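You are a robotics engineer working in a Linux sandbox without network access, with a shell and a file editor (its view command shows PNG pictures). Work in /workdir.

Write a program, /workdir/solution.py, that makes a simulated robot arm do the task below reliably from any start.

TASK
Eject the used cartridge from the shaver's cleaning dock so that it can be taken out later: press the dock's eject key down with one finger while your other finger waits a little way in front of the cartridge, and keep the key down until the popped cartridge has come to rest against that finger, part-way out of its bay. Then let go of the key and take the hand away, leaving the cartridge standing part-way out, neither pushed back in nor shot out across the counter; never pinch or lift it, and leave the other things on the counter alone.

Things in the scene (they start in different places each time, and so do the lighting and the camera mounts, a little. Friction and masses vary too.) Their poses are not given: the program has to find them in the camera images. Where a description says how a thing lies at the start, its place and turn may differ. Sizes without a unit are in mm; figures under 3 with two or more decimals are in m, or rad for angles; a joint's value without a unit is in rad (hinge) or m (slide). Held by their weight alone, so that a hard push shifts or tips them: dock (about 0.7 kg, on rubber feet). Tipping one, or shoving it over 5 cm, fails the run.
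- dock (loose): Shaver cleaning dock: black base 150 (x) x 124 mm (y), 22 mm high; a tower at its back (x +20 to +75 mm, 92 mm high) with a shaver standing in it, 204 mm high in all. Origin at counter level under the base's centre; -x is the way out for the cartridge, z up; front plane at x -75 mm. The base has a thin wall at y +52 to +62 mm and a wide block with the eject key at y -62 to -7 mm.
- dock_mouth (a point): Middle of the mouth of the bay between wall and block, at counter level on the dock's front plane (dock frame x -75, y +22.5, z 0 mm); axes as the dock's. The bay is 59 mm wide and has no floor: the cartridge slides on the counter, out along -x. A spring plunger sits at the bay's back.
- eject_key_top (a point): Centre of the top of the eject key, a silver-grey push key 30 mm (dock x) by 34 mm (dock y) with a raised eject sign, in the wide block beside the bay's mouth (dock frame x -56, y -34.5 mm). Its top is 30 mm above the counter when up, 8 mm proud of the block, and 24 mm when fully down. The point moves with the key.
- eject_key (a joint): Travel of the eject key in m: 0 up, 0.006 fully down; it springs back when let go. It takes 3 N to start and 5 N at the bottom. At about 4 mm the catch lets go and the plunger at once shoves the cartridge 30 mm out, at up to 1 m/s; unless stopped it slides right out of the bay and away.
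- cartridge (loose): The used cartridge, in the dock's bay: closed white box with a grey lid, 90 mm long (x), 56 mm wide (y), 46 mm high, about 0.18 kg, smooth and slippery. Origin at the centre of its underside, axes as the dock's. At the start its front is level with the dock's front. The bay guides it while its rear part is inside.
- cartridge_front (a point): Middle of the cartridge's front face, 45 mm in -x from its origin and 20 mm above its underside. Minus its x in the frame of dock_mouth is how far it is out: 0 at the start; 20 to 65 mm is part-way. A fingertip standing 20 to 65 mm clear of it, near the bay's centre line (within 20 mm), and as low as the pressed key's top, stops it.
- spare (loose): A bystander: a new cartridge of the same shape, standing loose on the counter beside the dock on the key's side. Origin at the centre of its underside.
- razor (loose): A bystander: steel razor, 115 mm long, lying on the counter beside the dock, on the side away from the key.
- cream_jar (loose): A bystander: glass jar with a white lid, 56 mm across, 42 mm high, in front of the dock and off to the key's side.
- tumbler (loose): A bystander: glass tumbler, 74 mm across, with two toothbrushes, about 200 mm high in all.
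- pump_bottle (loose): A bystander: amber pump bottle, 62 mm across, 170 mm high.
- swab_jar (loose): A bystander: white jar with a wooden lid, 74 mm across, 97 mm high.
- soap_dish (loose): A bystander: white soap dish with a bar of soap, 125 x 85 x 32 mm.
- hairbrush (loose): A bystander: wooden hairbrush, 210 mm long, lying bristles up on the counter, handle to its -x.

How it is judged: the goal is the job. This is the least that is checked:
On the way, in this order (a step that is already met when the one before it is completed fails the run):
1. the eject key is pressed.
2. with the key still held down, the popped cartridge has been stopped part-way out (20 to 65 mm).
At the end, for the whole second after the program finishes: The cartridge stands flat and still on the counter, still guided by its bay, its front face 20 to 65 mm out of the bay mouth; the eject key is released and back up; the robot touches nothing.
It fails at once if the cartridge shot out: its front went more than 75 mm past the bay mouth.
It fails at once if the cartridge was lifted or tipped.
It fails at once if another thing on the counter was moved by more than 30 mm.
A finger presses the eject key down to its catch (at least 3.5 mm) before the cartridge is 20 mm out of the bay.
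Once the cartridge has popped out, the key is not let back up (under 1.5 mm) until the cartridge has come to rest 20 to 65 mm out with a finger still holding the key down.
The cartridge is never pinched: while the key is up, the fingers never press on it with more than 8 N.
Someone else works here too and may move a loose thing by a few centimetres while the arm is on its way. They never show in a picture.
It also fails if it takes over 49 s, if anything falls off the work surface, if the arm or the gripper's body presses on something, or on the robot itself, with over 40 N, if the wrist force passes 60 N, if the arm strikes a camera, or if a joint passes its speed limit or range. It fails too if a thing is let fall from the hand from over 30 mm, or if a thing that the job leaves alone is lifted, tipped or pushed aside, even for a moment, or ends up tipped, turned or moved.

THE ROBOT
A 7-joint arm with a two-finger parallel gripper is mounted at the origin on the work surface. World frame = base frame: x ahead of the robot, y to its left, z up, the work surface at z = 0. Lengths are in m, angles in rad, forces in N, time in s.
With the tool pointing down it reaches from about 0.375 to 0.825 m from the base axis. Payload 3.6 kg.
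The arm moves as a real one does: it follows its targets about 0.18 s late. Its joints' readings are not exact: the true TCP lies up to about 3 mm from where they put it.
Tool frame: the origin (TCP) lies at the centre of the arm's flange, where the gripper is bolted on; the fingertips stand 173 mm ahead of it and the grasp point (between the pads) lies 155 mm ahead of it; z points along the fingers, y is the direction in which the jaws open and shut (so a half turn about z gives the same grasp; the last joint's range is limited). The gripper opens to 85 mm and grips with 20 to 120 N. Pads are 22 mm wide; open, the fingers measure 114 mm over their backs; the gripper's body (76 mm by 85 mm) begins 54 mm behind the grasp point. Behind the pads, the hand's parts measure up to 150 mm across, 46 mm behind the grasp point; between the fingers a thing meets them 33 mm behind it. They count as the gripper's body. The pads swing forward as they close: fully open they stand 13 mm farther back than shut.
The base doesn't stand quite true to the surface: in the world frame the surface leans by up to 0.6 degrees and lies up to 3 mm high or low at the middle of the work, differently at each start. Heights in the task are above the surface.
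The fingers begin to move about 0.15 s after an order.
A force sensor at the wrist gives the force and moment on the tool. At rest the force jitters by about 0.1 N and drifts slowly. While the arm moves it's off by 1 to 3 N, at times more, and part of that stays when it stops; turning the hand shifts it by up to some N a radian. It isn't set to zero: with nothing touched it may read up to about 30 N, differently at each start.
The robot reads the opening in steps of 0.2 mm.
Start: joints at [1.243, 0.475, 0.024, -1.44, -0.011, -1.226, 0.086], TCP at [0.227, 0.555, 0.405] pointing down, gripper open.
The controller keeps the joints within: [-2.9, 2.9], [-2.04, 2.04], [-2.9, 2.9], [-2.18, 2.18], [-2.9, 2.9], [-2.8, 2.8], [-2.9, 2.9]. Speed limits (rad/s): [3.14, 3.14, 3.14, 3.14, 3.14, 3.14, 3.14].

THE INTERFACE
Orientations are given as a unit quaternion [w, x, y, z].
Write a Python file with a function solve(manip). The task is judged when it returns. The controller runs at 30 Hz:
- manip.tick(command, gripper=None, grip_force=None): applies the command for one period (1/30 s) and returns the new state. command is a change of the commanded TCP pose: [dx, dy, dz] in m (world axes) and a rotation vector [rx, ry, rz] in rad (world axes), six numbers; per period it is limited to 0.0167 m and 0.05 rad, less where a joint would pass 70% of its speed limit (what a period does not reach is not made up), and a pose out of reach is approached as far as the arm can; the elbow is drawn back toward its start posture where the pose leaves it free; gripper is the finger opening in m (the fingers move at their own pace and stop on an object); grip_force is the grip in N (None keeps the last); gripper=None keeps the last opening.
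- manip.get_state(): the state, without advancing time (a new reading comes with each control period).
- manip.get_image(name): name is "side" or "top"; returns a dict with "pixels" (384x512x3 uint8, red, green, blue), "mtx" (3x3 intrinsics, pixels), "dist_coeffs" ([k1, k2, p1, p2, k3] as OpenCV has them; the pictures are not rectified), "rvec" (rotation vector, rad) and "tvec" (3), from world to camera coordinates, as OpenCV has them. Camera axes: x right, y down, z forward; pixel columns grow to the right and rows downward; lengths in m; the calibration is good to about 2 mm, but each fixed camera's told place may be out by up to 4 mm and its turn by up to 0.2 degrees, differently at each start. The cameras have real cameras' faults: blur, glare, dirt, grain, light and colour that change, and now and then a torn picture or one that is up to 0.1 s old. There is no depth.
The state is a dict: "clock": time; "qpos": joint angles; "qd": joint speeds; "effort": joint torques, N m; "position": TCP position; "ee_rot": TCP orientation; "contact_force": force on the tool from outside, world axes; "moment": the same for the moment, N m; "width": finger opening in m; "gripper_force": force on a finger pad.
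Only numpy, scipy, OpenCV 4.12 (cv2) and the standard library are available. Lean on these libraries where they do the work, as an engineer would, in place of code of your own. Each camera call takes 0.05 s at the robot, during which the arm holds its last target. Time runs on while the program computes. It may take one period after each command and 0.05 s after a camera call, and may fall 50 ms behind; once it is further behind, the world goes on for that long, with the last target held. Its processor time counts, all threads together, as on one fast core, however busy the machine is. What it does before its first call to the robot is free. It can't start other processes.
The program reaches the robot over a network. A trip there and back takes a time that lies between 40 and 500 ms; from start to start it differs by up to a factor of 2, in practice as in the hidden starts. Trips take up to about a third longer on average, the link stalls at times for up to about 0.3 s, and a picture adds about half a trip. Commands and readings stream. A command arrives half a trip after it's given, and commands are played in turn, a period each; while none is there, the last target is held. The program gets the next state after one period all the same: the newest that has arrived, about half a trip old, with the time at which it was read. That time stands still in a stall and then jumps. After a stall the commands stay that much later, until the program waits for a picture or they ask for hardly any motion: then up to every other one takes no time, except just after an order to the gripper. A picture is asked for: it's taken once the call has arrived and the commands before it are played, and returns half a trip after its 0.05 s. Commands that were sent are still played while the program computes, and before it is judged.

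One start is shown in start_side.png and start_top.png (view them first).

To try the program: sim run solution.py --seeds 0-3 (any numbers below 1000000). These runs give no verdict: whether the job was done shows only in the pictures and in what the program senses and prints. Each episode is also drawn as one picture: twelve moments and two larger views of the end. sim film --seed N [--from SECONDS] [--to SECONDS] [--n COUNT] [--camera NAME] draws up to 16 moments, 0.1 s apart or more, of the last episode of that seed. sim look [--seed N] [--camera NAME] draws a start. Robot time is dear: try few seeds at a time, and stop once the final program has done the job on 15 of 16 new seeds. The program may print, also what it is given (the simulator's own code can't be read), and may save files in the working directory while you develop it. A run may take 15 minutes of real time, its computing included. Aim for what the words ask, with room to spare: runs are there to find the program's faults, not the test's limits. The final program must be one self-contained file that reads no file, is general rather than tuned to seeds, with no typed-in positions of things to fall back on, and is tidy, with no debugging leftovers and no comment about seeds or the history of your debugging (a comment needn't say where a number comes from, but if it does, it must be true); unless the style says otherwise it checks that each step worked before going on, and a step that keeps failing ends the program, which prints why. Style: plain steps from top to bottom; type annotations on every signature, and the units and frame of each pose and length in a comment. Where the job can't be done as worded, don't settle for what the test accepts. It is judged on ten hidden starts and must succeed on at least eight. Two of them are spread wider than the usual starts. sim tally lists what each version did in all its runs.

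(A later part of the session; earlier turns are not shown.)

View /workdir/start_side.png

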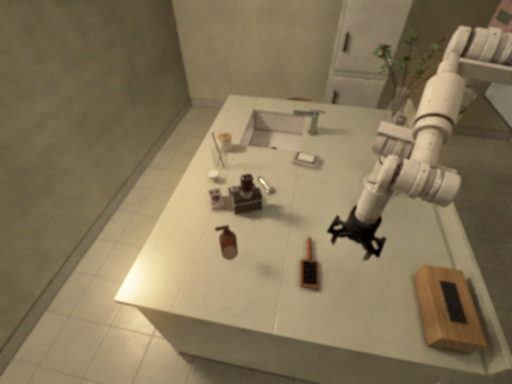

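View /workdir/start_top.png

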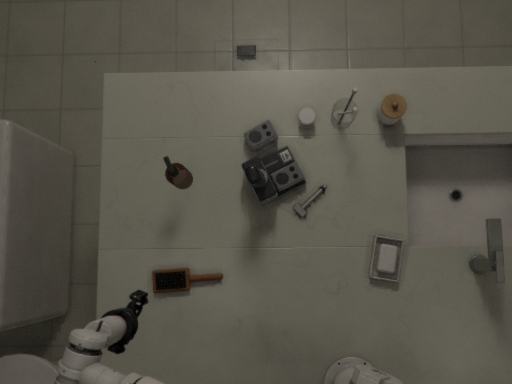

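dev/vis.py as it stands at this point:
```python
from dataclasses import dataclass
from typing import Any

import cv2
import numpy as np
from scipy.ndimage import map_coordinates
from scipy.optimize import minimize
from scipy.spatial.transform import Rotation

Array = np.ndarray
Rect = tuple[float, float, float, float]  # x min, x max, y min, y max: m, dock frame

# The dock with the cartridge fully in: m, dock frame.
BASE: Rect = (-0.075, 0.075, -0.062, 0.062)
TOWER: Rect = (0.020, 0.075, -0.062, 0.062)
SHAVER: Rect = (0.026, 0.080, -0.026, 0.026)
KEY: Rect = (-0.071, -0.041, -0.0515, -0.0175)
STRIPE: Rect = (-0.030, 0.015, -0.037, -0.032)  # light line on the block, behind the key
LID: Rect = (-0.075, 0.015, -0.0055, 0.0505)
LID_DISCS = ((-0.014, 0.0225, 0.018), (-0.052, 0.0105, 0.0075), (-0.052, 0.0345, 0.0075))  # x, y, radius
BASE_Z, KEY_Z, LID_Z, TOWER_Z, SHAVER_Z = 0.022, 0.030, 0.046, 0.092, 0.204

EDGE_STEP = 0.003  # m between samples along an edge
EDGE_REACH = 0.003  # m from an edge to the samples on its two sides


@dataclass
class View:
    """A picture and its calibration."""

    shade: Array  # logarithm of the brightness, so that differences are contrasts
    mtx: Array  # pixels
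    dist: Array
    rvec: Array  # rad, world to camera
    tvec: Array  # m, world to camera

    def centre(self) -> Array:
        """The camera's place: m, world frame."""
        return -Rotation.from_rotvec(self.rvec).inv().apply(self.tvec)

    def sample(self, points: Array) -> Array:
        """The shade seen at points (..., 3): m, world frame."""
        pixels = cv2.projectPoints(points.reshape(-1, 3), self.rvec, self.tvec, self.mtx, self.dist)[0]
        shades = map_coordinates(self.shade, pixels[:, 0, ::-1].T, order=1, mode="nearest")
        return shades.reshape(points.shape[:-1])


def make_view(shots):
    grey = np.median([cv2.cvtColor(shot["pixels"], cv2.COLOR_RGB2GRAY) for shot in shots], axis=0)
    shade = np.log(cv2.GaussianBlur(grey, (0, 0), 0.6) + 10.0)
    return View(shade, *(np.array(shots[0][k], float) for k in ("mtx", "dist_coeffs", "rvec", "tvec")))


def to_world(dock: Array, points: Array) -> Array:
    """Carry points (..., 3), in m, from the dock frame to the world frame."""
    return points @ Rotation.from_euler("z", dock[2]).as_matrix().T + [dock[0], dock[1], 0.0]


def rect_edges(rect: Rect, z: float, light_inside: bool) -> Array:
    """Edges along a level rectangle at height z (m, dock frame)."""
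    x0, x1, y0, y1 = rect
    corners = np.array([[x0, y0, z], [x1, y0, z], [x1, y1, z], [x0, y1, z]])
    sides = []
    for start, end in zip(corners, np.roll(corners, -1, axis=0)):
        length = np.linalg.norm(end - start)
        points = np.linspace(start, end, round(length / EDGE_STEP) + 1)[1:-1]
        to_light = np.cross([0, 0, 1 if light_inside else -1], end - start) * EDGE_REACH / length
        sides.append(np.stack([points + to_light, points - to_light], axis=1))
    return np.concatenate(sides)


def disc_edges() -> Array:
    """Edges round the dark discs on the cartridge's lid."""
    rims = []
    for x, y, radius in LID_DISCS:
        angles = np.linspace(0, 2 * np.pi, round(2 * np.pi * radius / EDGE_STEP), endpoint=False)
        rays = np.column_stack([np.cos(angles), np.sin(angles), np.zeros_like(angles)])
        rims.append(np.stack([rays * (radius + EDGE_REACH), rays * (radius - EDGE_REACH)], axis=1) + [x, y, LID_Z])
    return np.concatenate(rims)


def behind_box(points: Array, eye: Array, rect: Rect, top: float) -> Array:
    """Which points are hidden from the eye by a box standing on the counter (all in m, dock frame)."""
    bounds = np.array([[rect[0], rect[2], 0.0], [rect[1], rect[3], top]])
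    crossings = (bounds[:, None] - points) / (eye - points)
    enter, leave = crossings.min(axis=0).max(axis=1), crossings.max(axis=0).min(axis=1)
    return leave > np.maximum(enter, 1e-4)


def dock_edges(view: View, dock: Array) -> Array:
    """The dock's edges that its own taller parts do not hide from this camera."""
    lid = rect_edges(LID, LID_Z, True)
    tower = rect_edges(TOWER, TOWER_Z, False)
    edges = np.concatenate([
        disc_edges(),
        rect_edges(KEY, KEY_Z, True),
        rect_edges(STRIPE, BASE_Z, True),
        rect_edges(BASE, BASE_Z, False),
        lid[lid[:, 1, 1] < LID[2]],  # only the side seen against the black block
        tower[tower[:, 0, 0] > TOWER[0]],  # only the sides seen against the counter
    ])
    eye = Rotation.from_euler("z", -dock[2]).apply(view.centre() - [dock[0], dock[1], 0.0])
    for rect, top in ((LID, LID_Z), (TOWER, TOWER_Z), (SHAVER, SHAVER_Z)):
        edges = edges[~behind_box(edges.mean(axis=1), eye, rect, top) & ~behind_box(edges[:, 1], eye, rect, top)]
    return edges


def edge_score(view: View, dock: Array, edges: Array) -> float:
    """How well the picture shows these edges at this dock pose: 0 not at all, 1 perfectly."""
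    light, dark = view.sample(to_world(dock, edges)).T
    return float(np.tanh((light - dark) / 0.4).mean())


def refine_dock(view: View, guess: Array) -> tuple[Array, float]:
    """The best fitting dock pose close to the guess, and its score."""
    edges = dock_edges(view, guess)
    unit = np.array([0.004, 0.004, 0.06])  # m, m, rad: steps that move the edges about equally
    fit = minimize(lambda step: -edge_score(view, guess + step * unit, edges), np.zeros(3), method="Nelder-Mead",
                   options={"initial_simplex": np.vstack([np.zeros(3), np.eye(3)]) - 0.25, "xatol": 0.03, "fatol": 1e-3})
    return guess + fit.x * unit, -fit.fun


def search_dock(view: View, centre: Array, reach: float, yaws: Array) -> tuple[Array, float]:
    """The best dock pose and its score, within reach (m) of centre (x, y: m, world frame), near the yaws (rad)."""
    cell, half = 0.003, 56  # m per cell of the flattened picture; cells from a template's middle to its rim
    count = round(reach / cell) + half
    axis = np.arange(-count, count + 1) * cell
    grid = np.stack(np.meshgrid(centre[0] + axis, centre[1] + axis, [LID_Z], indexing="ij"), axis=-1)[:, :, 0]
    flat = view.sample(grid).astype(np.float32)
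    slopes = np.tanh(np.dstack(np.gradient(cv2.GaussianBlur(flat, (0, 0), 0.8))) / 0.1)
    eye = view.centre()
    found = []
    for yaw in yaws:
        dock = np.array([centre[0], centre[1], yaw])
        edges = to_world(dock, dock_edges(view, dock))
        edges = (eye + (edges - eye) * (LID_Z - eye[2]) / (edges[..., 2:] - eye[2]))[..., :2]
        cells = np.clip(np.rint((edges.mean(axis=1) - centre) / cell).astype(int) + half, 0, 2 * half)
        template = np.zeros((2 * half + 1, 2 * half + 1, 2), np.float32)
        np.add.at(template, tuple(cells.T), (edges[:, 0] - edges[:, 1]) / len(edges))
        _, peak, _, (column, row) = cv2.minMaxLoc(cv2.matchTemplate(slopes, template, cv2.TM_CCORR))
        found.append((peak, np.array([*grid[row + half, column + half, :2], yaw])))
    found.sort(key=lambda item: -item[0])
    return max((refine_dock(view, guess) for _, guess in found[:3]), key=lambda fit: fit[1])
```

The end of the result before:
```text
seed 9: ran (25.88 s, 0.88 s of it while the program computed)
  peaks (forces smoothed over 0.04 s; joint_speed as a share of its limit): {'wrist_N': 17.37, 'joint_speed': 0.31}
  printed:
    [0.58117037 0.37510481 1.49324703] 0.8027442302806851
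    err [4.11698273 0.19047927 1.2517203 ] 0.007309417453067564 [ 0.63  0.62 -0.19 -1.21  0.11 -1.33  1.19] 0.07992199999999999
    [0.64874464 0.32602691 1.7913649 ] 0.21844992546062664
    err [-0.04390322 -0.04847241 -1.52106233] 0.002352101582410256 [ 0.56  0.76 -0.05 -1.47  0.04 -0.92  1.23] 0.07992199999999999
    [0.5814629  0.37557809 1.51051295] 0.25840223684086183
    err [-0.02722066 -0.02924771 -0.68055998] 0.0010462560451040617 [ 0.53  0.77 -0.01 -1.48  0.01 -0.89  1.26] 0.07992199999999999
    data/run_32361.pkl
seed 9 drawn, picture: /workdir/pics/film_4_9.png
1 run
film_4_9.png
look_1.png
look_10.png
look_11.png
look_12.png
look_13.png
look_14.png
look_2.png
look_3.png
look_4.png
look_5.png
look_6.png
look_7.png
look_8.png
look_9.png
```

```bash
cd /workdir; cat > dev/show.py <<'E'
import sys,pickle,cv2,numpy as np
np.set_printoptions(precision=2,suppress=True,linewidth=160)
log,img=pickle.load(open(sys.argv[1],'rb'))
cz=np.cumsum([c[2] for c,s in log])+log[0][1]['position'][2]
for i,(c,s) in enumerate(log):
    if s['position'][2]<.212 and (i%3==0 ): print(i,round(s['clock'],2),round(cz[i]*1000,1),s['position']*1000,s['contact_force'],s['moment'],round(s['width']*1000,1),round(s['gripper_force'],1))
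T=[cv2.resize(r['pixels'][110:290,150:330,::-1],None,fx=2.5,fy=2.5,interpolation=cv2.INTER_CUBIC) for n,s,r in img[1:] if n=='top']
S=[cv2.resize(r['pixels'][110:290,170:350,::-1],None,fx=2.5,fy=2.5,interpolation=cv2.INTER_CUBIC) for n,s,r in img if n=='side']
cv2.imwrite('dev/z.png',np.vstack([np.hstack(T),np.hstack(S)]))
E
python3 dev/show.py data/run_32361.pkl
```

View /workdir/dev/z.png

View /workdir/pics/film_4_9.png

```text
210 9.71 208.4 [581.89 284.49 211.84] [-3.57 -2.3  -3.8 ] [-0.06 -0.02  0.06] 79.9 0.0
213 9.81 208.4 [581.89 284.49 210.82] [-3.31 -2.11 -3.69] [-0.06 -0.01  0.08] 79.9 0.0
216 9.9 208.4 [581.9  284.49 210.41] [-3.15 -2.05 -3.38] [-0.06 -0.01  0.07] 79.9 0.0
219 10.0 208.4 [581.9  284.49 210.17] [-3.28 -1.91 -3.86] [-0.06 -0.02  0.06] 79.9 0.0
222 10.11 208.4 [581.88 284.49 209.93] [-3.41 -1.97 -3.73] [-0.06 -0.02  0.06] 79.9 0.0
225 10.21 208.4 [581.87 284.48 209.7 ] [-3.44 -2.   -3.62] [-0.05 -0.02  0.07] 79.9 0.0
228 10.3 208.4 [581.85 284.48 209.51] [-3.31 -2.13 -3.82] [-0.06 -0.02  0.06] 79.9 0.0
231 10.4 208.4 [581.84 284.47 209.32] [-3.32 -2.06 -4.15] [-0.05 -0.02  0.07] 79.9 0.0
234 10.5 208.0 [581.83 284.46 209.13] [-3.56 -1.95 -4.01] [-0.06 -0.01  0.07] 79.9 0.0
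237 10.59 207.6 [581.82 284.46 208.97] [-3.66 -2.11 -3.87] [-0.05 -0.02  0.06] 79.9 0.0
240 10.7 207.2 [581.82 284.45 208.78] [-3.33 -1.99 -4.01] [-0.06 -0.02  0.07] 79.9 0.0
243 10.8 206.8 [581.81 284.45 208.59] [-3.25 -1.98 -4.06] [-0.06 -0.02  0.06] 79.9 0.0
246 10.89 206.4 [581.82 284.45 208.4 ] [-3.43 -1.9  -3.68] [-0.06 -0.02  0.07] 79.9 0.0
249 11.01 206.0 [581.82 284.46 208.14] [-3.64 -1.86 -4.04] [-0.06 -0.02  0.06] 79.9 0.0
252 11.09 205.6 [581.83 284.46 207.97] [-3.37 -2.07 -3.81] [-0.06 -0.02  0.07] 79.9 0.0
255 11.2 205.2 [581.84 284.47 207.74] [-3.17 -2.32 -3.88] [-0.07 -0.02  0.07] 79.9 0.0
258 11.3 204.8 [581.85 284.47 207.53] [-3.52 -2.17 -3.7 ] [-0.06 -0.02  0.07] 79.9 0.0
261 11.41 204.4 [581.86 284.48 207.32] [-3.37 -2.08 -3.76] [-0.06 -0.01  0.08] 79.9 0.0
264 11.5 204.0 [581.87 284.48 207.15] [-3.57 -2.28 -3.64] [-0.06 -0.03  0.06] 79.9 0.0
267 11.6 203.6 [581.89 284.49 206.96] [-3.59 -2.34 -3.91] [-0.05 -0.02  0.07] 79.9 0.0
270 11.69 203.2 [581.9  284.5  206.79] [-3.46 -2.29 -3.88] [-0.06 -0.02  0.06] 79.9 0.0
273 11.8 202.8 [581.91 284.51 206.6 ] [-3.63 -2.11 -4.05] [-0.06 -0.02  0.07] 79.9 0.0
276 11.9 202.4 [581.92 284.52 206.43] [-3.68 -2.36 -4.07] [-0.06 -0.02  0.07] 79.9 0.0
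279 11.99 202.0 [581.93 284.52 206.27] [-3.37 -2.59 -3.97] [-0.06 -0.02  0.07] 79.9 0.0
282 12.1 201.6 [581.95 284.53 206.1 ] [-3.43 -2.54 -3.78] [-0.07 -0.02  0.07] 79.9 0.0
285 12.2 201.2 [581.96 284.54 205.94] [-3.45 -2.27 -3.92] [-0.06 -0.01  0.07] 79.9 0.0
288 12.31 200.8 [581.98 284.55 205.77] [-3.2  -2.3  -3.96] [-0.06 -0.02  0.07] 79.9 0.0
291 12.4 200.4 [582.01 284.56 205.37] [-3.25 -2.13 -3.8 ] [-0.06 -0.03  0.06] 79.9 0.0
294 12.5 200.0 [581.94 284.53 204.37] [-3.43 -2.27 -3.83] [-0.05 -0.02  0.07] 79.9 0.0
297 12.6 199.6 [581.91 284.51 203.49] [-3.1  -2.24 -4.14] [-0.06 -0.02  0.06] 79.9 0.0
300 12.7 199.2 [581.9  284.5  202.78] [-3.16 -2.41 -3.66] [-0.05 -0.01  0.06] 79.9 0.0
303 12.8 198.8 [581.89 284.5  202.21] [-3.85 -2.17 -3.88] [-0.06 -0.03  0.07] 79.9 0.0
306 12.91 198.4 [581.88 284.49 201.68] [-3.51 -2.52 -3.67] [-0.04 -0.03  0.06] 79.9 0.0
309 13.0 198.0 [581.88 284.49 201.28] [-3.57 -2.45 -3.8 ] [-0.06 -0.02  0.06] 79.9 0.0
312 13.11 197.6 [581.88 284.49 200.83] [-3.35 -2.31 -3.68] [-0.06 -0.01  0.07] 79.9 0.0
315 13.21 197.2 [581.88 284.49 200.43] [-3.51 -2.77 -3.78] [-0.05 -0.02  0.08] 79.9 0.0
318 13.31 196.8 [581.88 284.49 200.03] [-3.36 -2.78 -4.01] [-0.06 -0.    0.07] 79.9 0.0
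321 13.4 196.4 [581.88 284.49 199.66] [-3.82 -2.48 -4.07] [-0.06 -0.02  0.07] 79.9 0.0
324 13.5 196.0 [581.88 284.49 199.26] [-3.4  -2.52 -4.22] [-0.05 -0.04  0.07] 79.9 0.0
327 13.59 195.6 [581.88 284.49 198.89] [-3.53 -2.28 -4.17] [-0.06 -0.02  0.07] 79.9 0.0
330 13.7 195.2 [581.88 284.49 198.45] [-3.37 -2.09 -4.24] [-0.06 -0.02  0.06] 79.9 0.0
333 13.79 194.8 [581.88 284.49 198.09] [-3.47 -2.42 -4.24] [-0.07 -0.02  0.07] 79.9 0.0
336 13.9 194.4 [581.88 284.49 197.66] [-3.36 -2.57 -4.33] [-0.06 -0.02  0.07] 79.9 0.0
339 14.01 194.0 [581.88 284.49 197.22] [-3.4  -2.27 -4.24] [-0.06 -0.03  0.06] 79.9 0.0
342 14.09 193.6 [581.88 284.49 196.89] [-3.4  -2.2  -4.15] [-0.05 -0.01  0.06] 79.9 0.0
345 14.2 193.2 [581.88 284.49 196.45] [-3.36 -2.28 -4.19] [-0.06 -0.02  0.06] 79.9 0.0
348 14.29 192.8 [581.88 284.49 196.09] [-3.14 -2.23 -4.32] [-0.07 -0.01  0.07] 79.9 0.0
351 14.4 192.4 [581.88 284.49 195.66] [-2.95 -2.4  -4.2 ] [-0.06 -0.02  0.05] 79.9 0.0
354 14.51 192.0 [581.88 284.49 195.22] [-3.08 -2.53 -4.21] [-0.06 -0.02  0.06] 79.9 0.0
357 14.6 191.6 [581.88 284.49 194.86] [-3.28 -2.19 -3.93] [-0.06 -0.01  0.06] 79.9 0.0
360 14.7 191.2 [581.88 284.49 194.46] [-3.04 -2.21 -3.93] [-0.06 -0.01  0.07] 79.9 0.0
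363 14.8 190.8 [581.88 284.49 194.06] [-3.45 -2.16 -4.02] [-0.05 -0.01  0.07] 79.9 0.0
366 14.9 190.4 [581.88 284.49 193.66] [-3.17 -2.12 -3.58] [-0.05 -0.02  0.06] 79.9 0.0
369 15.0 190.0 [581.88 284.49 193.25] [-3.31 -2.05 -3.37] [-0.05 -0.01  0.06] 79.9 0.0
372 15.11 189.6 [581.88 284.49 192.83] [-3.52 -1.77 -3.79] [-0.06 -0.01  0.07] 79.9 0.0
375 15.2 189.2 [581.88 284.48 192.46] [-3.39 -1.98 -3.73] [-0.05 -0.    0.06] 79.9 0.0
378 15.29 188.8 [581.91 284.49 192.19] [-3.72 -2.24 -2.48] [-0.06  0.02  0.07] 79.9 0.8
381 15.39 188.4 [582.   284.43 192.02] [-4.56 -2.77 -1.39] [-0.1   0.1   0.09] 79.9 1.3
384 15.5 188.0 [581.98 284.4  191.61] [-4.43 -2.84 -0.39] [-0.06  0.07  0.08] 79.9 1.8
387 15.6 187.6 [581.96 284.41 191.17] [-4.19 -2.65 -0.1 ] [-0.06  0.09  0.09] 79.9 1.8
390 15.7 187.2 [581.96 284.42 190.69] [-4.5  -2.87 -0.05] [-0.05  0.07  0.09] 79.9 2.0
393 15.8 186.8 [581.95 284.42 190.23] [-4.45 -2.67  0.32] [-0.03  0.08  0.08] 79.9 2.0
396 15.9 186.4 [581.96 284.42 189.78] [-4.14 -2.65  0.11] [-0.03  0.09  0.08] 79.9 2.0
399 15.99 186.0 [581.96 284.41 189.39] [-4.17 -2.77  0.6 ] [-0.04  0.05  0.08] 79.9 2.2
402 16.1 185.6 [581.96 284.4  188.95] [-4.7  -2.1   0.21] [0.04 0.12 0.11] 79.9 2.1
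405 16.19 185.2 [581.96 284.42 188.56] [-4.44 -2.72  0.9 ] [-0.04  0.05  0.08] 79.9 2.4
408 16.3 184.8 [582.16 284.19 188.21] [  3.29 -14.41   0.91] [-0.82 -0.43  0.26] 79.9 3.1
411 16.4 184.4 [582.44 283.6  187.55] [-4.55 -1.    0.45] [0.37 0.14 0.18] 79.9 2.1
414 16.5 184.0 [582.3  283.84 187.3 ] [-3.83 -2.48  0.08] [ 0.01 -0.06  0.07] 79.9 2.1
417 16.6 183.6 [582.42 283.73 186.97] [-3.91 -2.63  0.17] [ 0.   -0.01  0.07] 79.9 2.2
420 16.71 183.2 [582.4  283.72 186.52] [-3.72 -2.69  0.4 ] [ 0.02 -0.07  0.06] 79.9 2.2
423 16.81 182.8 [582.39 283.7  186.13] [-3.86 -2.57  0.58] [ 0.04 -0.08  0.07] 79.9 2.3
426 16.9 182.4 [582.42 283.72 186.  ] [-4.56 -3.11  3.49] [ 0.06 -0.02  0.08] 79.9 3.7
429 17.0 182.3 [582.46 283.73 185.93] [-5.53 -3.68  5.45] [0.05 0.1  0.1 ] 79.9 4.7
432 17.1 182.3 [582.49 283.74 185.85] [-6.45 -3.93  7.73] [0.03 0.2  0.12] 79.9 5.7
435 17.2 182.3 [582.53 283.76 185.78] [-7.21 -4.35  9.64] [0.02 0.31 0.13] 79.9 6.8
438 17.3 182.3 [582.52 283.75 185.71] [-7.57 -4.73 11.55] [0.06 0.32 0.12] 79.9 7.7
441 17.4 182.3 [582.51 283.74 185.69] [-7.68 -4.5  11.82] [0.05 0.34 0.14] 79.9 7.9
444 17.5 182.3 [582.51 283.74 185.68] [-7.68 -4.85 12.1 ] [0.05 0.35 0.14] 79.9 8.0
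447 17.6 182.3 [582.5  283.74 185.68] [-7.99 -4.57 12.33] [0.06 0.34 0.14] 79.9 8.0
450 17.7 182.3 [582.5  283.74 185.68] [-7.73 -4.51 12.24] [0.07 0.35 0.14] 79.9 8.0
453 17.8 182.3 [582.5  283.75 185.67] [-7.76 -4.47 12.27] [0.07 0.35 0.14] 79.9 8.1
456 17.9 182.3 [582.5  283.74 185.67] [-7.9  -4.63 12.48] [0.07 0.34 0.15] 79.9 8.1
459 18.01 182.3 [582.49 283.75 185.67] [-7.96 -4.64 12.38] [0.07 0.34 0.14] 79.9 8.1
462 18.1 182.3 [582.49 283.75 185.67] [-8.14 -4.4  12.38] [0.07 0.33 0.14] 79.9 8.1
465 18.2 182.3 [582.49 283.75 185.67] [-7.68 -4.51 12.3 ] [0.07 0.33 0.14] 79.9 8.1
468 18.3 182.3 [582.48 283.75 185.67] [-7.89 -4.6  12.48] [0.07 0.34 0.15] 79.9 8.1
471 18.4 182.3 [582.48 283.75 185.67] [-7.59 -4.48 12.59] [0.08 0.33 0.15] 79.9 8.1
474 19.27 182.4 [582.48 283.76 185.66] [-7.45 -4.56 12.73] [0.03 0.29 0.12] 79.9 8.3
477 19.37 182.9 [582.49 283.76 185.66] [-7.63 -4.87 12.82] [0.03 0.29 0.13] 79.9 8.3
480 19.48 183.9 [582.48 283.76 185.66] [-7.58 -4.6  12.9 ] [0.04 0.31 0.13] 79.9 8.3
483 19.57 185.2 [582.48 283.76 185.66] [-7.52 -4.75 12.98] [0.04 0.29 0.13] 79.9 8.3
486 19.68 186.7 [582.48 283.76 185.66] [-7.6  -4.56 12.89] [0.03 0.31 0.12] 79.9 8.3
489 19.77 188.3 [582.48 283.76 185.66] [-7.58 -4.9  12.73] [0.03 0.3  0.12] 79.9 8.3
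492 19.87 189.8 [582.47 283.75 185.67] [-7.12 -4.38 12.86] [0.09 0.19 0.12] 79.9 8.2
495 19.96 191.0 [582.45 283.72 185.71] [-5.32 -3.24 12.23] [ 0.29 -0.16  0.09] 79.9 8.1
498 20.07 191.8 [582.42 283.69 185.82] [-4.54 -3.14  9.04] [ 0.17 -0.15  0.07] 79.9 6.3
501 20.17 192.2 [582.31 283.7  186.01] [-3.07 -2.44  3.14] [ 0.13 -0.22  0.06] 79.9 3.5
504 20.26 192.9 [582.2  283.73 186.4 ] [-0.97 -2.03  0.22] [ 0.11 -0.58  0.01] 79.9 2.2
507 20.37 196.0 [581.7  283.63 188.04] [-1.01 -1.58 -0.04] [ 0.16 -0.64 -0.01] 79.9 2.0
510 20.47 201.8 [581.56 283.61 190.08] [-0.47 -1.99 -0.38] [ 0.12 -0.61 -0.02] 79.9 1.6
513 20.57 210.0 [581.58 283.64 191.71] [-0.91 -2.35 -1.32] [-0.01 -0.53 -0.02] 79.9 1.3
516 20.67 220.5 [580.72 283.74 193.12] [-3.08 -2.2  -4.01] [-0.06 -0.01  0.06] 79.9 0.0
519 20.77 233.0 [580.5  284.24 197.26] [-3.2  -2.22 -4.48] [-0.06 -0.03  0.06] 79.9 0.0
522 20.87 247.3 [580.89 284.63 203.19] [-3.21 -1.86 -3.71] [-0.05 -0.02  0.06] 79.9 0.0
525 20.97 262.8 [581.15 284.9  211.7 ] [-3.19 -2.05 -4.31] [-0.05 -0.02  0.06] 79.9 0.0
```

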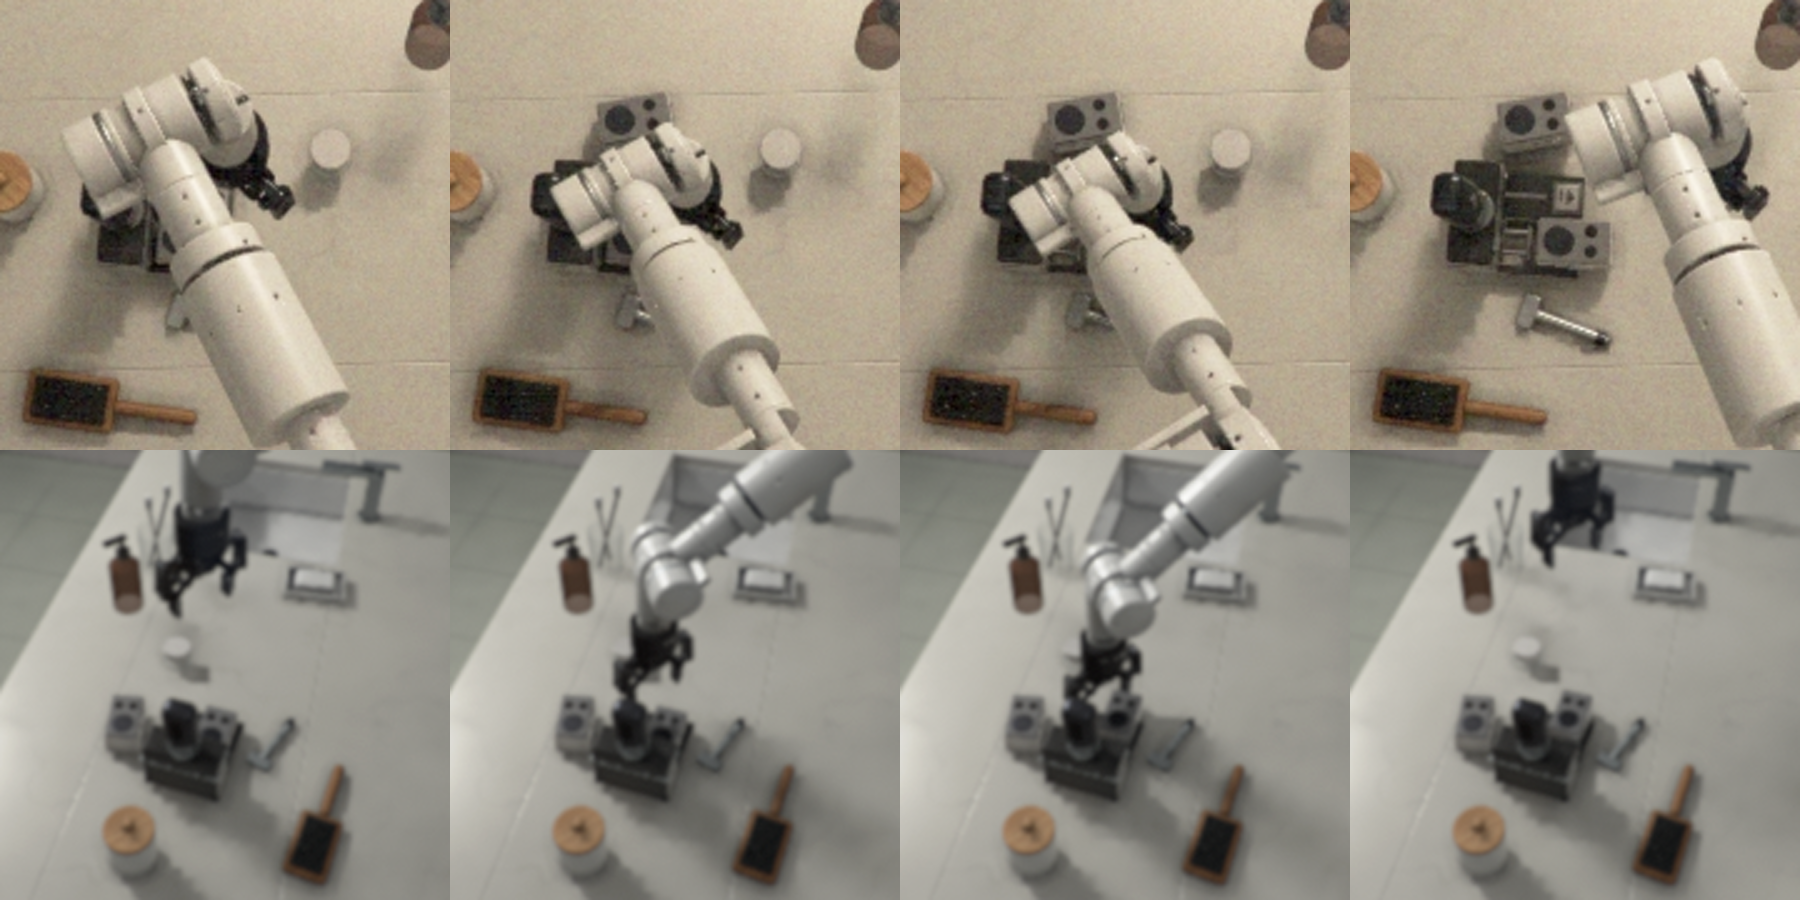

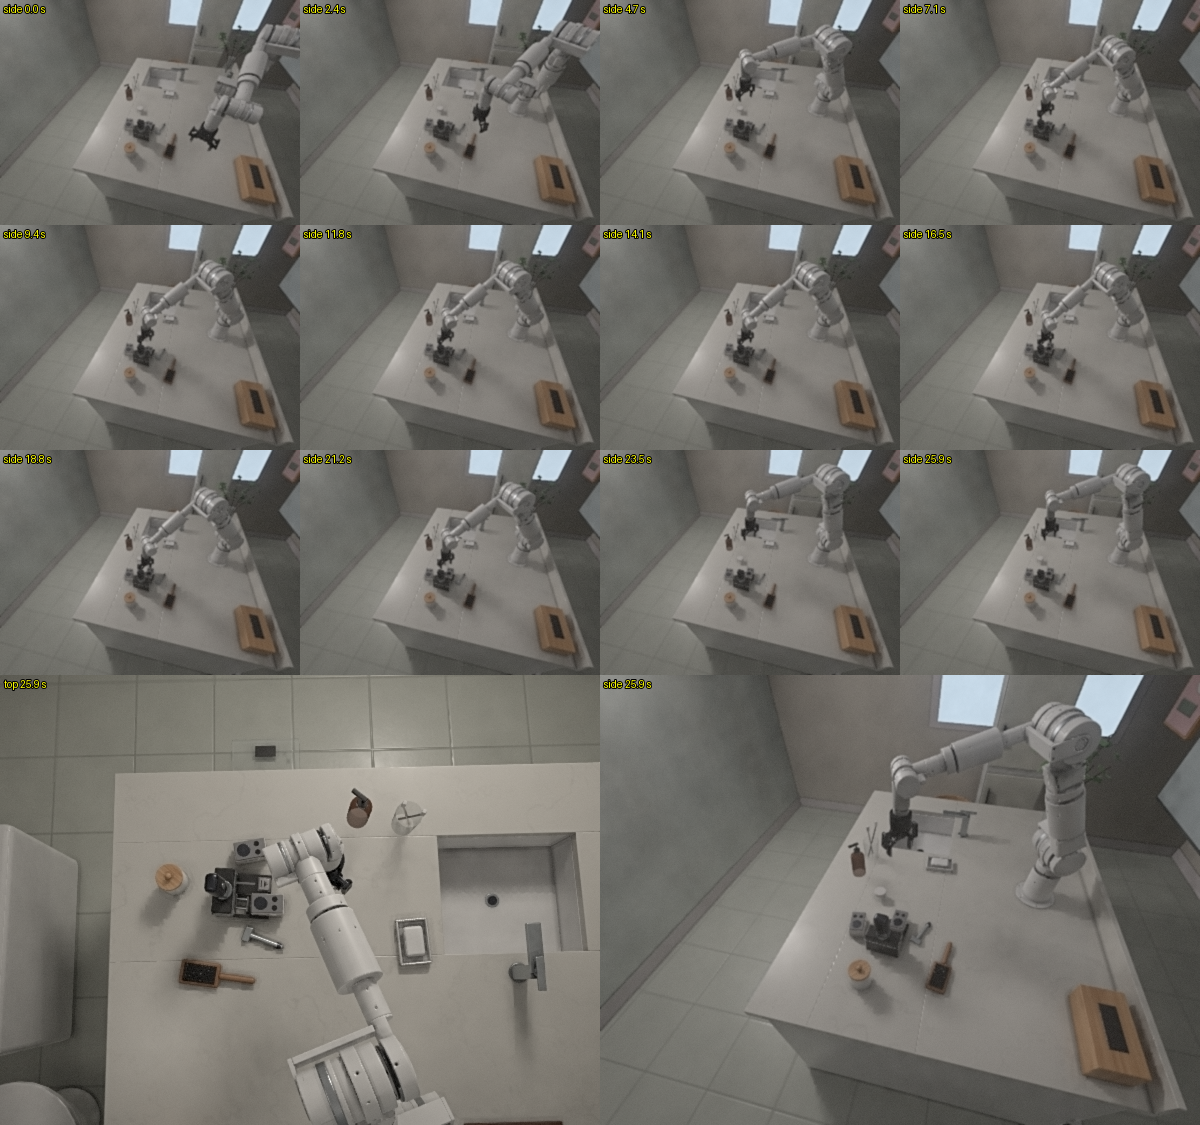

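```bash
cd /workdir; cat > solution.py <<'E'
"""Eject the cartridge from the shaver's cleaning dock and leave it standing part-way out.

The open hand comes down aslant over the dock's front, so that one fingertip lands on the
eject key while the other hangs in the cartridge's way. The top camera finds the dock. The
arm then hides it from above, so the side camera watches that nobody moves it meanwhile.

A dock pose is [x (m), y (m), yaw (rad)] in the world frame. "Edges" are arrays (n, 2, 3), in m
in the dock frame: pairs of points on the light and on the dark side of a visible boundary.
"""

from dataclasses import dataclass
from typing import Any

import cv2
import numpy as np
from scipy.ndimage import map_coordinates
from scipy.optimize import minimize
from scipy.spatial.transform import Rotation

Array = np.ndarray
Rect = tuple[float, float, float, float]  # x min, x max, y min, y max: m, dock frame

# The dock with its cartridge fully in: m, dock frame.
BASE: Rect = (-0.075, 0.075, -0.062, 0.062)
TOWER: Rect = (0.020, 0.075, -0.062, 0.062)
SHAVER: Rect = (0.026, 0.080, -0.026, 0.026)
KEY: Rect = (-0.071, -0.041, -0.0515, -0.0175)
STRIPE: Rect = (-0.030, 0.015, -0.037, -0.032)  # the light line behind the key
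LID: Rect = (-0.075, 0.015, -0.0055, 0.0505)
LID_DISCS = ((-0.014, 0.0225, 0.018), (-0.052, 0.0105, 0.0075), (-0.052, 0.0345, 0.0075))  # x, y, radius
BASE_Z, KEY_Z, KEY_DOWN_Z, LID_Z, TOWER_Z, SHAVER_Z = 0.022, 0.030, 0.024, 0.046, 0.092, 0.204
KEY_CENTRE = np.array([-0.056, -0.0345])
PART_WAY = (0.020, 0.065)  # m that the cartridge is to stand out of the bay, along dock -x
STILL_LATCHED = 0.006  # m out of the bay, below which the cartridge has not popped

# Finding the dock.
SEARCH_CENTRE = np.array([0.55, 0.15])  # m, world x and y: middle of the counter in reach and in view
SEARCH_REACH = 0.42  # m searched to each side of it
EDGE_STEP = 0.003  # m between samples along an edge
EDGE_REACH = 0.003  # m from an edge to the samples on its two sides
MIN_DOCK_SCORE = 0.48
MIN_LID_SCORE = 0.30
MIN_LIKENESS = 0.85  # correlation of two side pictures of a tower that has not moved

# The hand. This opening and slant put the waiting finger 40 mm before the middle of the cartridge.
OPENING = 0.080  # m between the pads
SLANT = np.radians(38)  # rad from dock -x toward dock +y: the way from the key finger to the other
GRIP_FORCE = 40.0  # N
PAD_THICKNESS = 0.007  # m
FINGER_LENGTH = 0.162  # m from the TCP to the fingertips at this opening, along tool z

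# Stations of the fingertips: (m short of the key along dock -x, m above the counter).
CLEAR = (0.030, 0.250)  # above everything on the counter
HOVER = (0.020, 0.070)  # above the cartridge
READY = (0.000, 0.044)  # just above the key
LOOKOUT_ARC = 0.28  # m round the robot's base from the dock, where the arm does not hide it
LOOKOUT_RADII = (0.47, 0.68)  # m from the base axis

# Moving and pressing.
RATE = 30  # control periods a second
TOP_SPEED, TOP_TURN = 0.30, 1.0  # m/s, rad/s
ARRIVED = 0.0025  # m of level error allowed at the READY station
PRESS_SPEED = 0.004  # m/s, slow because the arm stops late
BOTTOM_FORCE = 8.0  # N, more than the key's spring can give
HEIGHT_DOUBT = 0.010  # m by which the key may lie higher or lower than the arm reckons
RELEASE_RISE = 0.014  # m straight up to free the key
LAST_START = 30.0  # s, after which another try would overrun the time limit
TRIES = 3


class StepFailed(Exception):
    """A step did not work; the message says why."""


# ---------------------------------------------------------------- seeing


@dataclass
class View:
    """A picture and its calibration."""

    shade: Array  # logarithm of the brightness, so that differences are contrasts
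    mtx: Array  # intrinsics, pixels
    dist: Array
    rvec: Array  # rad, world to camera
    tvec: Array  # m, world to camera

    def centre(self) -> Array:
        """The camera's place: m, world frame."""
        return -Rotation.from_rotvec(self.rvec).inv().apply(self.tvec)

    def project(self, points: Array) -> Array:
        """The pixels (n, 2), as column and row, of points (..., 3): m, world frame."""
        return cv2.projectPoints(points.reshape(-1, 3), self.rvec, self.tvec, self.mtx, self.dist)[0][:, 0]

    def sample(self, points: Array) -> Array:
        """The shade seen at points (..., 3): m, world frame."""
        shades = map_coordinates(self.shade, self.project(points).T[::-1], order=1, mode="nearest")
        return shades.reshape(points.shape[:-1])


def take_view(manip: Any, camera: str, count: int) -> View:
    """The median of several pictures, which thins out grain and outvotes a torn one."""
    shots = [manip.get_image(camera) for _ in range(count)]
    grey = np.median([cv2.cvtColor(shot["pixels"], cv2.COLOR_RGB2GRAY) for shot in shots], axis=0)
    shade = np.log(cv2.GaussianBlur(grey, (0, 0), 0.6) + 10.0)
    return View(shade, *(np.array(shots[0][name], float) for name in ("mtx", "dist_coeffs", "rvec", "tvec")))


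def to_world(dock: Array, points: Array) -> Array:
    """Carry points (..., 3), in m, from the dock frame to the world frame."""
    return points @ Rotation.from_euler("z", dock[2]).as_matrix().T + [dock[0], dock[1], 0.0]


def corners(rect: Rect, z: float) -> Array:
    """The corners of a level rectangle at height z, anticlockwise: m, dock frame."""
    x0, x1, y0, y1 = rect
    return np.array([[x0, y0, z], [x1, y0, z], [x1, y1, z], [x0, y1, z]])


def rect_edges(rect: Rect, z: float, light_inside: bool) -> Array:
    """Edges along a level rectangle at height z (m, dock frame)."""
    starts = corners(rect, z)
    sides = []
    for start, end in zip(starts, np.roll(starts, -1, axis=0)):
        length = np.linalg.norm(end - start)
        points = np.linspace(start, end, round(length / EDGE_STEP) + 1)[1:-1]
        to_light = np.cross([0, 0, 1 if light_inside else -1], end - start) * EDGE_REACH / length
        sides.append(np.stack([points + to_light, points - to_light], axis=1))
    return np.concatenate(sides)


def disc_edges() -> Array:
    """Edges round the dark discs on the cartridge's lid."""
    rims = []
    for x, y, radius in LID_DISCS:
        angles = np.linspace(0, 2 * np.pi, round(2 * np.pi * radius / EDGE_STEP), endpoint=False)
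        rays = np.column_stack([np.cos(angles), np.sin(angles), np.zeros_like(angles)])
        rims.append(np.stack([rays * (radius + EDGE_REACH), rays * (radius - EDGE_REACH)], axis=1) + [x, y, LID_Z])
    return np.concatenate(rims)


def behind_box(points: Array, eye: Array, rect: Rect, top: float) -> Array:
    """Which points are hidden from the eye by a box standing on the counter (all in m, dock frame)."""
    bounds = np.array([[rect[0], rect[2], 0.0], [rect[1], rect[3], top]])
    crossings = (bounds[:, None] - points) / (eye - points)
    enter, leave = crossings.min(axis=0).max(axis=1), crossings.max(axis=0).min(axis=1)
    return leave > np.maximum(enter, 1e-4)


def dock_edges(view: View, dock: Array) -> Array:
    """The dock's edges that its own taller parts do not hide from this camera."""
    lid = rect_edges(LID, LID_Z, light_inside=True)
    tower = rect_edges(TOWER, TOWER_Z, light_inside=False)
    edges = np.concatenate([
        disc_edges(),
        rect_edges(KEY, KEY_Z, light_inside=True),
        rect_edges(STRIPE, BASE_Z, light_inside=True),
        rect_edges(BASE, BASE_Z, light_inside=False),
        lid[lid[:, 1, 1] < LID[2]],  # only the side seen against the black block
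        tower[tower[:, 0, 0] > TOWER[0]],  # only the sides seen against the counter
    ])
    eye = Rotation.from_euler("z", -dock[2]).apply(view.centre() - [dock[0], dock[1], 0.0])  # m, dock frame
    for rect, top in ((LID, LID_Z), (TOWER, TOWER_Z), (SHAVER, SHAVER_Z)):
        hidden = behind_box(edges.mean(axis=1), eye, rect, top) | behind_box(edges[:, 1], eye, rect, top)
        edges = edges[~hidden]
    return edges


def edge_score(view: View, dock: Array, edges: Array) -> float:
    """How well the picture shows these edges at this dock pose: 0 not at all, 1 perfectly."""
    light, dark = view.sample(to_world(dock, edges)).T
    return float(np.tanh((light - dark) / 0.4).mean())


def guess_docks(view: View) -> list[Array]:
    """The likeliest dock poses, by matching edge templates to the picture flattened at the lid's height."""
    cell, half = 0.003, 56  # m per cell of the flattened picture; cells from a template's middle to its rim
    count = round(SEARCH_REACH / cell) + half
    xs, ys = SEARCH_CENTRE[:, None] + np.arange(-count, count + 1) * cell
    grid = np.stack(np.meshgrid(xs, ys, [LID_Z], indexing="ij"), axis=-1)[:, :, 0]  # m, world frame
    flat = cv2.GaussianBlur(view.sample(grid).astype(np.float32), (0, 0), 0.8)
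    slopes = np.tanh(np.dstack(np.gradient(flat)) / 0.1)
    eye = view.centre()
    found = []
    for yaw in np.radians(np.arange(0, 360, 6)):
        dock = np.array([*SEARCH_CENTRE, yaw])
        rays = to_world(dock, dock_edges(view, dock)) - eye
        pairs = (eye + rays * (LID_Z - eye[2]) / rays[..., 2:])[..., :2] - SEARCH_CENTRE  # m, world axes
        cells = np.rint(pairs.mean(axis=1) / cell).astype(int) + half
        template = np.zeros((2 * half + 1, 2 * half + 1, 2), np.float32)
        np.add.at(template, tuple(cells.T), (pairs[:, 0] - pairs[:, 1]) / len(pairs))
        _, peak, _, (column, row) = cv2.minMaxLoc(cv2.matchTemplate(slopes, template, cv2.TM_CCORR))
        found.append((peak, np.array([xs[row + half], ys[column + half], yaw])))
    found.sort(key=lambda match: -match[0])
    return [guess for _, guess in found[:4]]


def refine_dock(view: View, guess: Array) -> tuple[Array, float]:
    """The best fitting dock pose close to the guessed one, and its score."""
    edges = dock_edges(view, guess)
    unit = np.array([0.004, 0.004, 0.06])  # m, m, rad: steps that move the edges about equally
    simplex = np.vstack([np.zeros(3), np.eye(3)]) - 0.25
    fit = minimize(lambda step: -edge_score(view, guess + step * unit, edges), np.zeros(3),
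                   method="Nelder-Mead", options={"initial_simplex": simplex, "xatol": 0.03, "fatol": 1e-3})
    return guess + fit.x * unit, -fit.fun


def survey(manip: Any) -> tuple[Array, float]:
    """From the top camera: the dock pose, and how far the cartridge is out (m along dock -x)."""
    outs = np.arange(-0.005, 0.100, 0.001)  # m along dock -x
    discs = disc_edges()
    for _ in range(TRIES):
        view = take_view(manip, "top", 3)
        dock, score = max((refine_dock(view, guess) for guess in guess_docks(view)), key=lambda fit: fit[1])
        lid_scores = [edge_score(view, dock, discs - [out, 0.0, 0.0]) for out in outs]
        # The lid's discs count toward the dock's score where they are found, in or out.
        share = len(discs) / len(dock_edges(view, dock))
        score += share * (max(lid_scores) - edge_score(view, dock, discs))
        if score >= MIN_DOCK_SCORE and max(lid_scores) >= MIN_LID_SCORE:
            return dock, float(outs[np.argmax(lid_scores)])
    raise StepFailed(f"cannot make out the dock (score {score:.2f}) and its cartridge (score {max(lid_scores):.2f})")


def dock_stayed(manip: Any, dock: Array, before: View) -> bool:
    """Whether the side camera still shows the dock's tower where the earlier side view does."""
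    box = to_world(dock, np.vstack([corners(TOWER, 0.0), corners(TOWER, TOWER_Z)]))  # m, world frame
    mask = np.zeros(before.shade.shape, np.uint8)
    cv2.fillConvexPoly(mask, cv2.convexHull(np.rint(before.project(box)).astype(np.int32)), 1)
    mask = cv2.dilate(mask, np.ones((7, 7), np.uint8))
    left, top, width, height = cv2.boundingRect(mask)
    patch = np.s_[top:top + height, left:left + width]
    slack = 6  # pixels of shift tried each way
    for _ in range(TRIES):
        now = np.pad(take_view(manip, "side", 1).shade, slack, mode="edge")
        window = now[top:top + height + 2 * slack, left:left + width + 2 * slack]
        likeness = cv2.matchTemplate(window.astype(np.float32), before.shade[patch].astype(np.float32),
                                     cv2.TM_CCOEFF_NORMED, mask=mask[patch])
        if likeness[slack, slack] >= max(MIN_LIKENESS, likeness.max() - 0.01):
            return True
    return False


# ---------------------------------------------------------------- moving


def pause(manip: Any, seconds: float) -> list[dict[str, Any]]:
    """Hold the last target; returns the states read meanwhile."""
    return [manip.tick(np.zeros(6)) for _ in range(round(seconds * RATE))]


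def glide(manip: Any, shift: Array, turn: Array) -> None:
    """Ease the TCP's target through a shift (m) and a rotation vector (rad), both in world axes."""
    seconds = max(0.6, np.pi / 2 * max(np.linalg.norm(shift) / TOP_SPEED, np.linalg.norm(turn) / TOP_TURN))
    progress = (1 - np.cos(np.linspace(0, np.pi, round(seconds * RATE) + 1))) / 2
    for share in np.diff(progress):
        manip.tick(share * np.concatenate([shift, turn]))


def settle(manip: Any) -> None:
    """Wait until the arm has caught up with its target."""
    pause(manip, 0.4)
    for _ in range(12):
        first, *_, last = pause(manip, 0.2)
        crept = np.linalg.norm(last["position"] - first["position"])  # m
        if crept < 0.008 * (last["clock"] - first["clock"]):
            return
    raise StepFailed("the arm does not come to rest")


def tool_axes(manip: Any) -> Array:
    """The tool's x, y and z axes as rows, in the world frame."""
    return Rotation.from_quat(manip.get_state()["ee_rot"], scalar_first=True).as_matrix().T


def move_to(manip: Any, position: Array, heading: float | None = None) -> None:
    """Take the TCP, pointing down, to a position (m, world frame).

    The heading is that of tool x, in rad about world z; None keeps it.
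    """
    x_axis, _, z_axis = tool_axes(manip)
    turn = np.cross(z_axis, [0.0, 0.0, -1.0])
    if heading is not None:
        turn[2] = heading - np.arctan2(x_axis[1], x_axis[0])
    glide(manip, position - manip.get_state()["position"], turn)
    settle(manip)


def hand_position(dock: Array, station: tuple[float, float]) -> Array:
    """The TCP position (m, world frame) that puts the key finger at a station."""
    short, height = station
    x, y = KEY_CENTRE + (OPENING + PAD_THICKNESS) / 2 * np.array([-np.cos(SLANT), np.sin(SLANT)])  # m, dock frame
    return to_world(dock, np.array([x - short, y, height + FINGER_LENGTH]))


def hand_heading(dock: Array) -> float:
    """The heading of tool x (rad about world z) for pressing: of the two, the one that twists the wrist less."""
    bearing = np.arctan2(dock[1], dock[0])
    heading = dock[2] - SLANT + np.pi / 2
    return float(bearing + (heading - bearing + np.pi / 2) % np.pi - np.pi / 2)


# ---------------------------------------------------------------- the steps


def approach(manip: Any, dock: Array, side_view: View) -> None:
    """Bring one finger over the key and the other before the cartridge, while the dock stays put."""
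    manip.tick(np.zeros(6), gripper=OPENING, grip_force=GRIP_FORCE)
    for station in (CLEAR, HOVER, READY):
        move_to(manip, hand_position(dock, station), hand_heading(dock))
        if not dock_stayed(manip, dock, side_view):
            raise StepFailed("the dock was moved while the hand was on its way")
    if abs(manip.get_state()["width"] - OPENING) > 0.002:
        raise StepFailed("the fingers did not take their opening")
    target = hand_position(dock, READY)  # m, world frame
    for _ in range(TRIES):
        if np.linalg.norm((manip.get_state()["position"] - target)[:2]) <= ARRIVED:
            return
        move_to(manip, target, hand_heading(dock))
    raise StepFailed("the hand cannot reach the key")


def press_key(manip: Any) -> None:
    """Sink until the key is felt to bottom out."""
    unloaded = np.median([state["contact_force"][2] for state in pause(manip, 0.3)])  # N, world z
    loads = [0.0, 0.0, 0.0]  # N, world z
    travel = READY[1] - KEY_DOWN_Z + 1.5 * HEIGHT_DOUBT  # m down, at most
    for _ in range(round(travel / PRESS_SPEED * RATE)):
        state = manip.tick([0.0, 0.0, -PRESS_SPEED / RATE, 0.0, 0.0, 0.0])
        loads.append(state["contact_force"][2] - unloaded)
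        if min(loads[-3:]) > BOTTOM_FORCE:
            height = state["position"][2] - FINGER_LENGTH  # m, world z of the fingertips
            if height > KEY_DOWN_Z + HEIGHT_DOUBT:
                raise StepFailed(f"a finger was stopped {height * 1000:.0f} mm up, too high for the pressed key")
            return
    raise StepFailed("the finger did not meet the key")


def hold_key(manip: Any) -> None:
    """Keep the key down until the cartridge has had time to stop and nothing jolts the hand."""
    pause(manip, 1.0)
    for _ in range(TRIES):
        forces = [state["contact_force"] for state in pause(manip, 0.5)]  # N, world axes
        if np.std(forces, axis=0).max() < 0.7:
            return
    raise StepFailed("the force on the hand does not settle with the key down")


def release_key(manip: Any) -> None:
    """Rise straight off the key, so as not to drag the dock."""
    glide(manip, np.array([0.0, 0.0, RELEASE_RISE]), np.zeros(3))
    settle(manip)
    if manip.get_state()["gripper_force"] > 1.0:
        raise StepFailed("a finger still touches something after leaving the key")


def withdraw(manip: Any, dock: Array) -> None:
    """Lift the hand up and away from the cartridge, then swing it out of the top camera's way."""
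    move_to(manip, hand_position(dock, CLEAR))
    radius = np.clip(np.hypot(dock[0], dock[1]), *LOOKOUT_RADII)  # m from the base axis
    bearing = np.arctan2(dock[1], dock[0]) - LOOKOUT_ARC / radius  # rad about world z
    move_to(manip, np.array([radius * np.cos(bearing), radius * np.sin(bearing), CLEAR[1] + FINGER_LENGTH]))


def eject(manip: Any) -> float:
    """Do the job; returns how far the cartridge is then seen to stand out (m along dock -x)."""
    # The side view comes first, so that it betrays any move that the survey misses.
    side_view = take_view(manip, "side", 3)
    dock, out = survey(manip)
    for _ in range(TRIES):
        trouble = "the key went down but the cartridge did not pop"
        try:
            approach(manip, dock, side_view)
            press_key(manip)
            hold_key(manip)
            release_key(manip)
        except StepFailed as failure:
            trouble = str(failure)
            print(f"Backing off: {trouble}.")
        withdraw(manip, dock)
        side_view = take_view(manip, "side", 3)
        dock, out = survey(manip)
        if PART_WAY[0] <= out <= PART_WAY[1]:
            return out
        if out > STILL_LATCHED:
            raise StepFailed(f"the cartridge stands {out * 1000:.0f} mm out, which is not part-way")
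        if manip.get_state()["clock"] > LAST_START:
            raise StepFailed(f"{trouble}, and there is no time for another try")
    raise StepFailed(f"{TRIES} tries failed; in the last, {trouble}")


def solve(manip: Any) -> None:
    """Eject the cartridge and say how it went."""
    try:
        print(f"Done: the cartridge stands {eject(manip) * 1000:.0f} mm out of its bay.")
    except StepFailed as failure:
        print(f"Giving up: {failure}.")
E
cat solution.py dev/rec.py > dev/r.py; sim run dev/r.py --seeds 0-3
```

```text
seed 0: ran (25.54 s, 1.32 s of it while the program computed)
  peaks (forces smoothed over 0.04 s; joint_speed as a share of its limit): {'wrist_N': 33.38, 'joint_speed': 0.27}
  printed:
    Done: the cartridge stands 34 mm out of its bay.
    data/run_77920.pkl
seed 1: ran (27.13 s, 1.3 s of it while the program computed)
  peaks (forces smoothed over 0.04 s; joint_speed as a share of its limit): {'wrist_N': 16.08, 'joint_speed': 0.5}
  printed:
    Done: the cartridge stands 32 mm out of its bay.
    data/run_49366.pkl
seed 2: ran (27.37 s, 1.47 s of it while the program computed)
  peaks (forces smoothed over 0.04 s; joint_speed as a share of its limit): {'wrist_N': 25.1, 'joint_speed': 0.28}
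  printed:
    Done: the cartridge stands 36 mm out of its bay.
    data/run_06432.pkl
seed 3: ran (26.87 s, 1.36 s of it while the program computed)
  peaks (forces smoothed over 0.04 s; joint_speed as a share of its limit): {'wrist_N': 31.08, 'joint_speed': 0.47}
  printed:
    Done: the cartridge stands 41 mm out of its bay.
    data/run_15123.pkl
seed 0 drawn, picture: /workdir/pics/film_8_0.png
seed 1 drawn, picture: /workdir/pics/film_8_1.png
seed 2 drawn, picture: /workdir/pics/film_8_2.png
seed 3 drawn, picture: /workdir/pics/film_8_3.png
4 run
```

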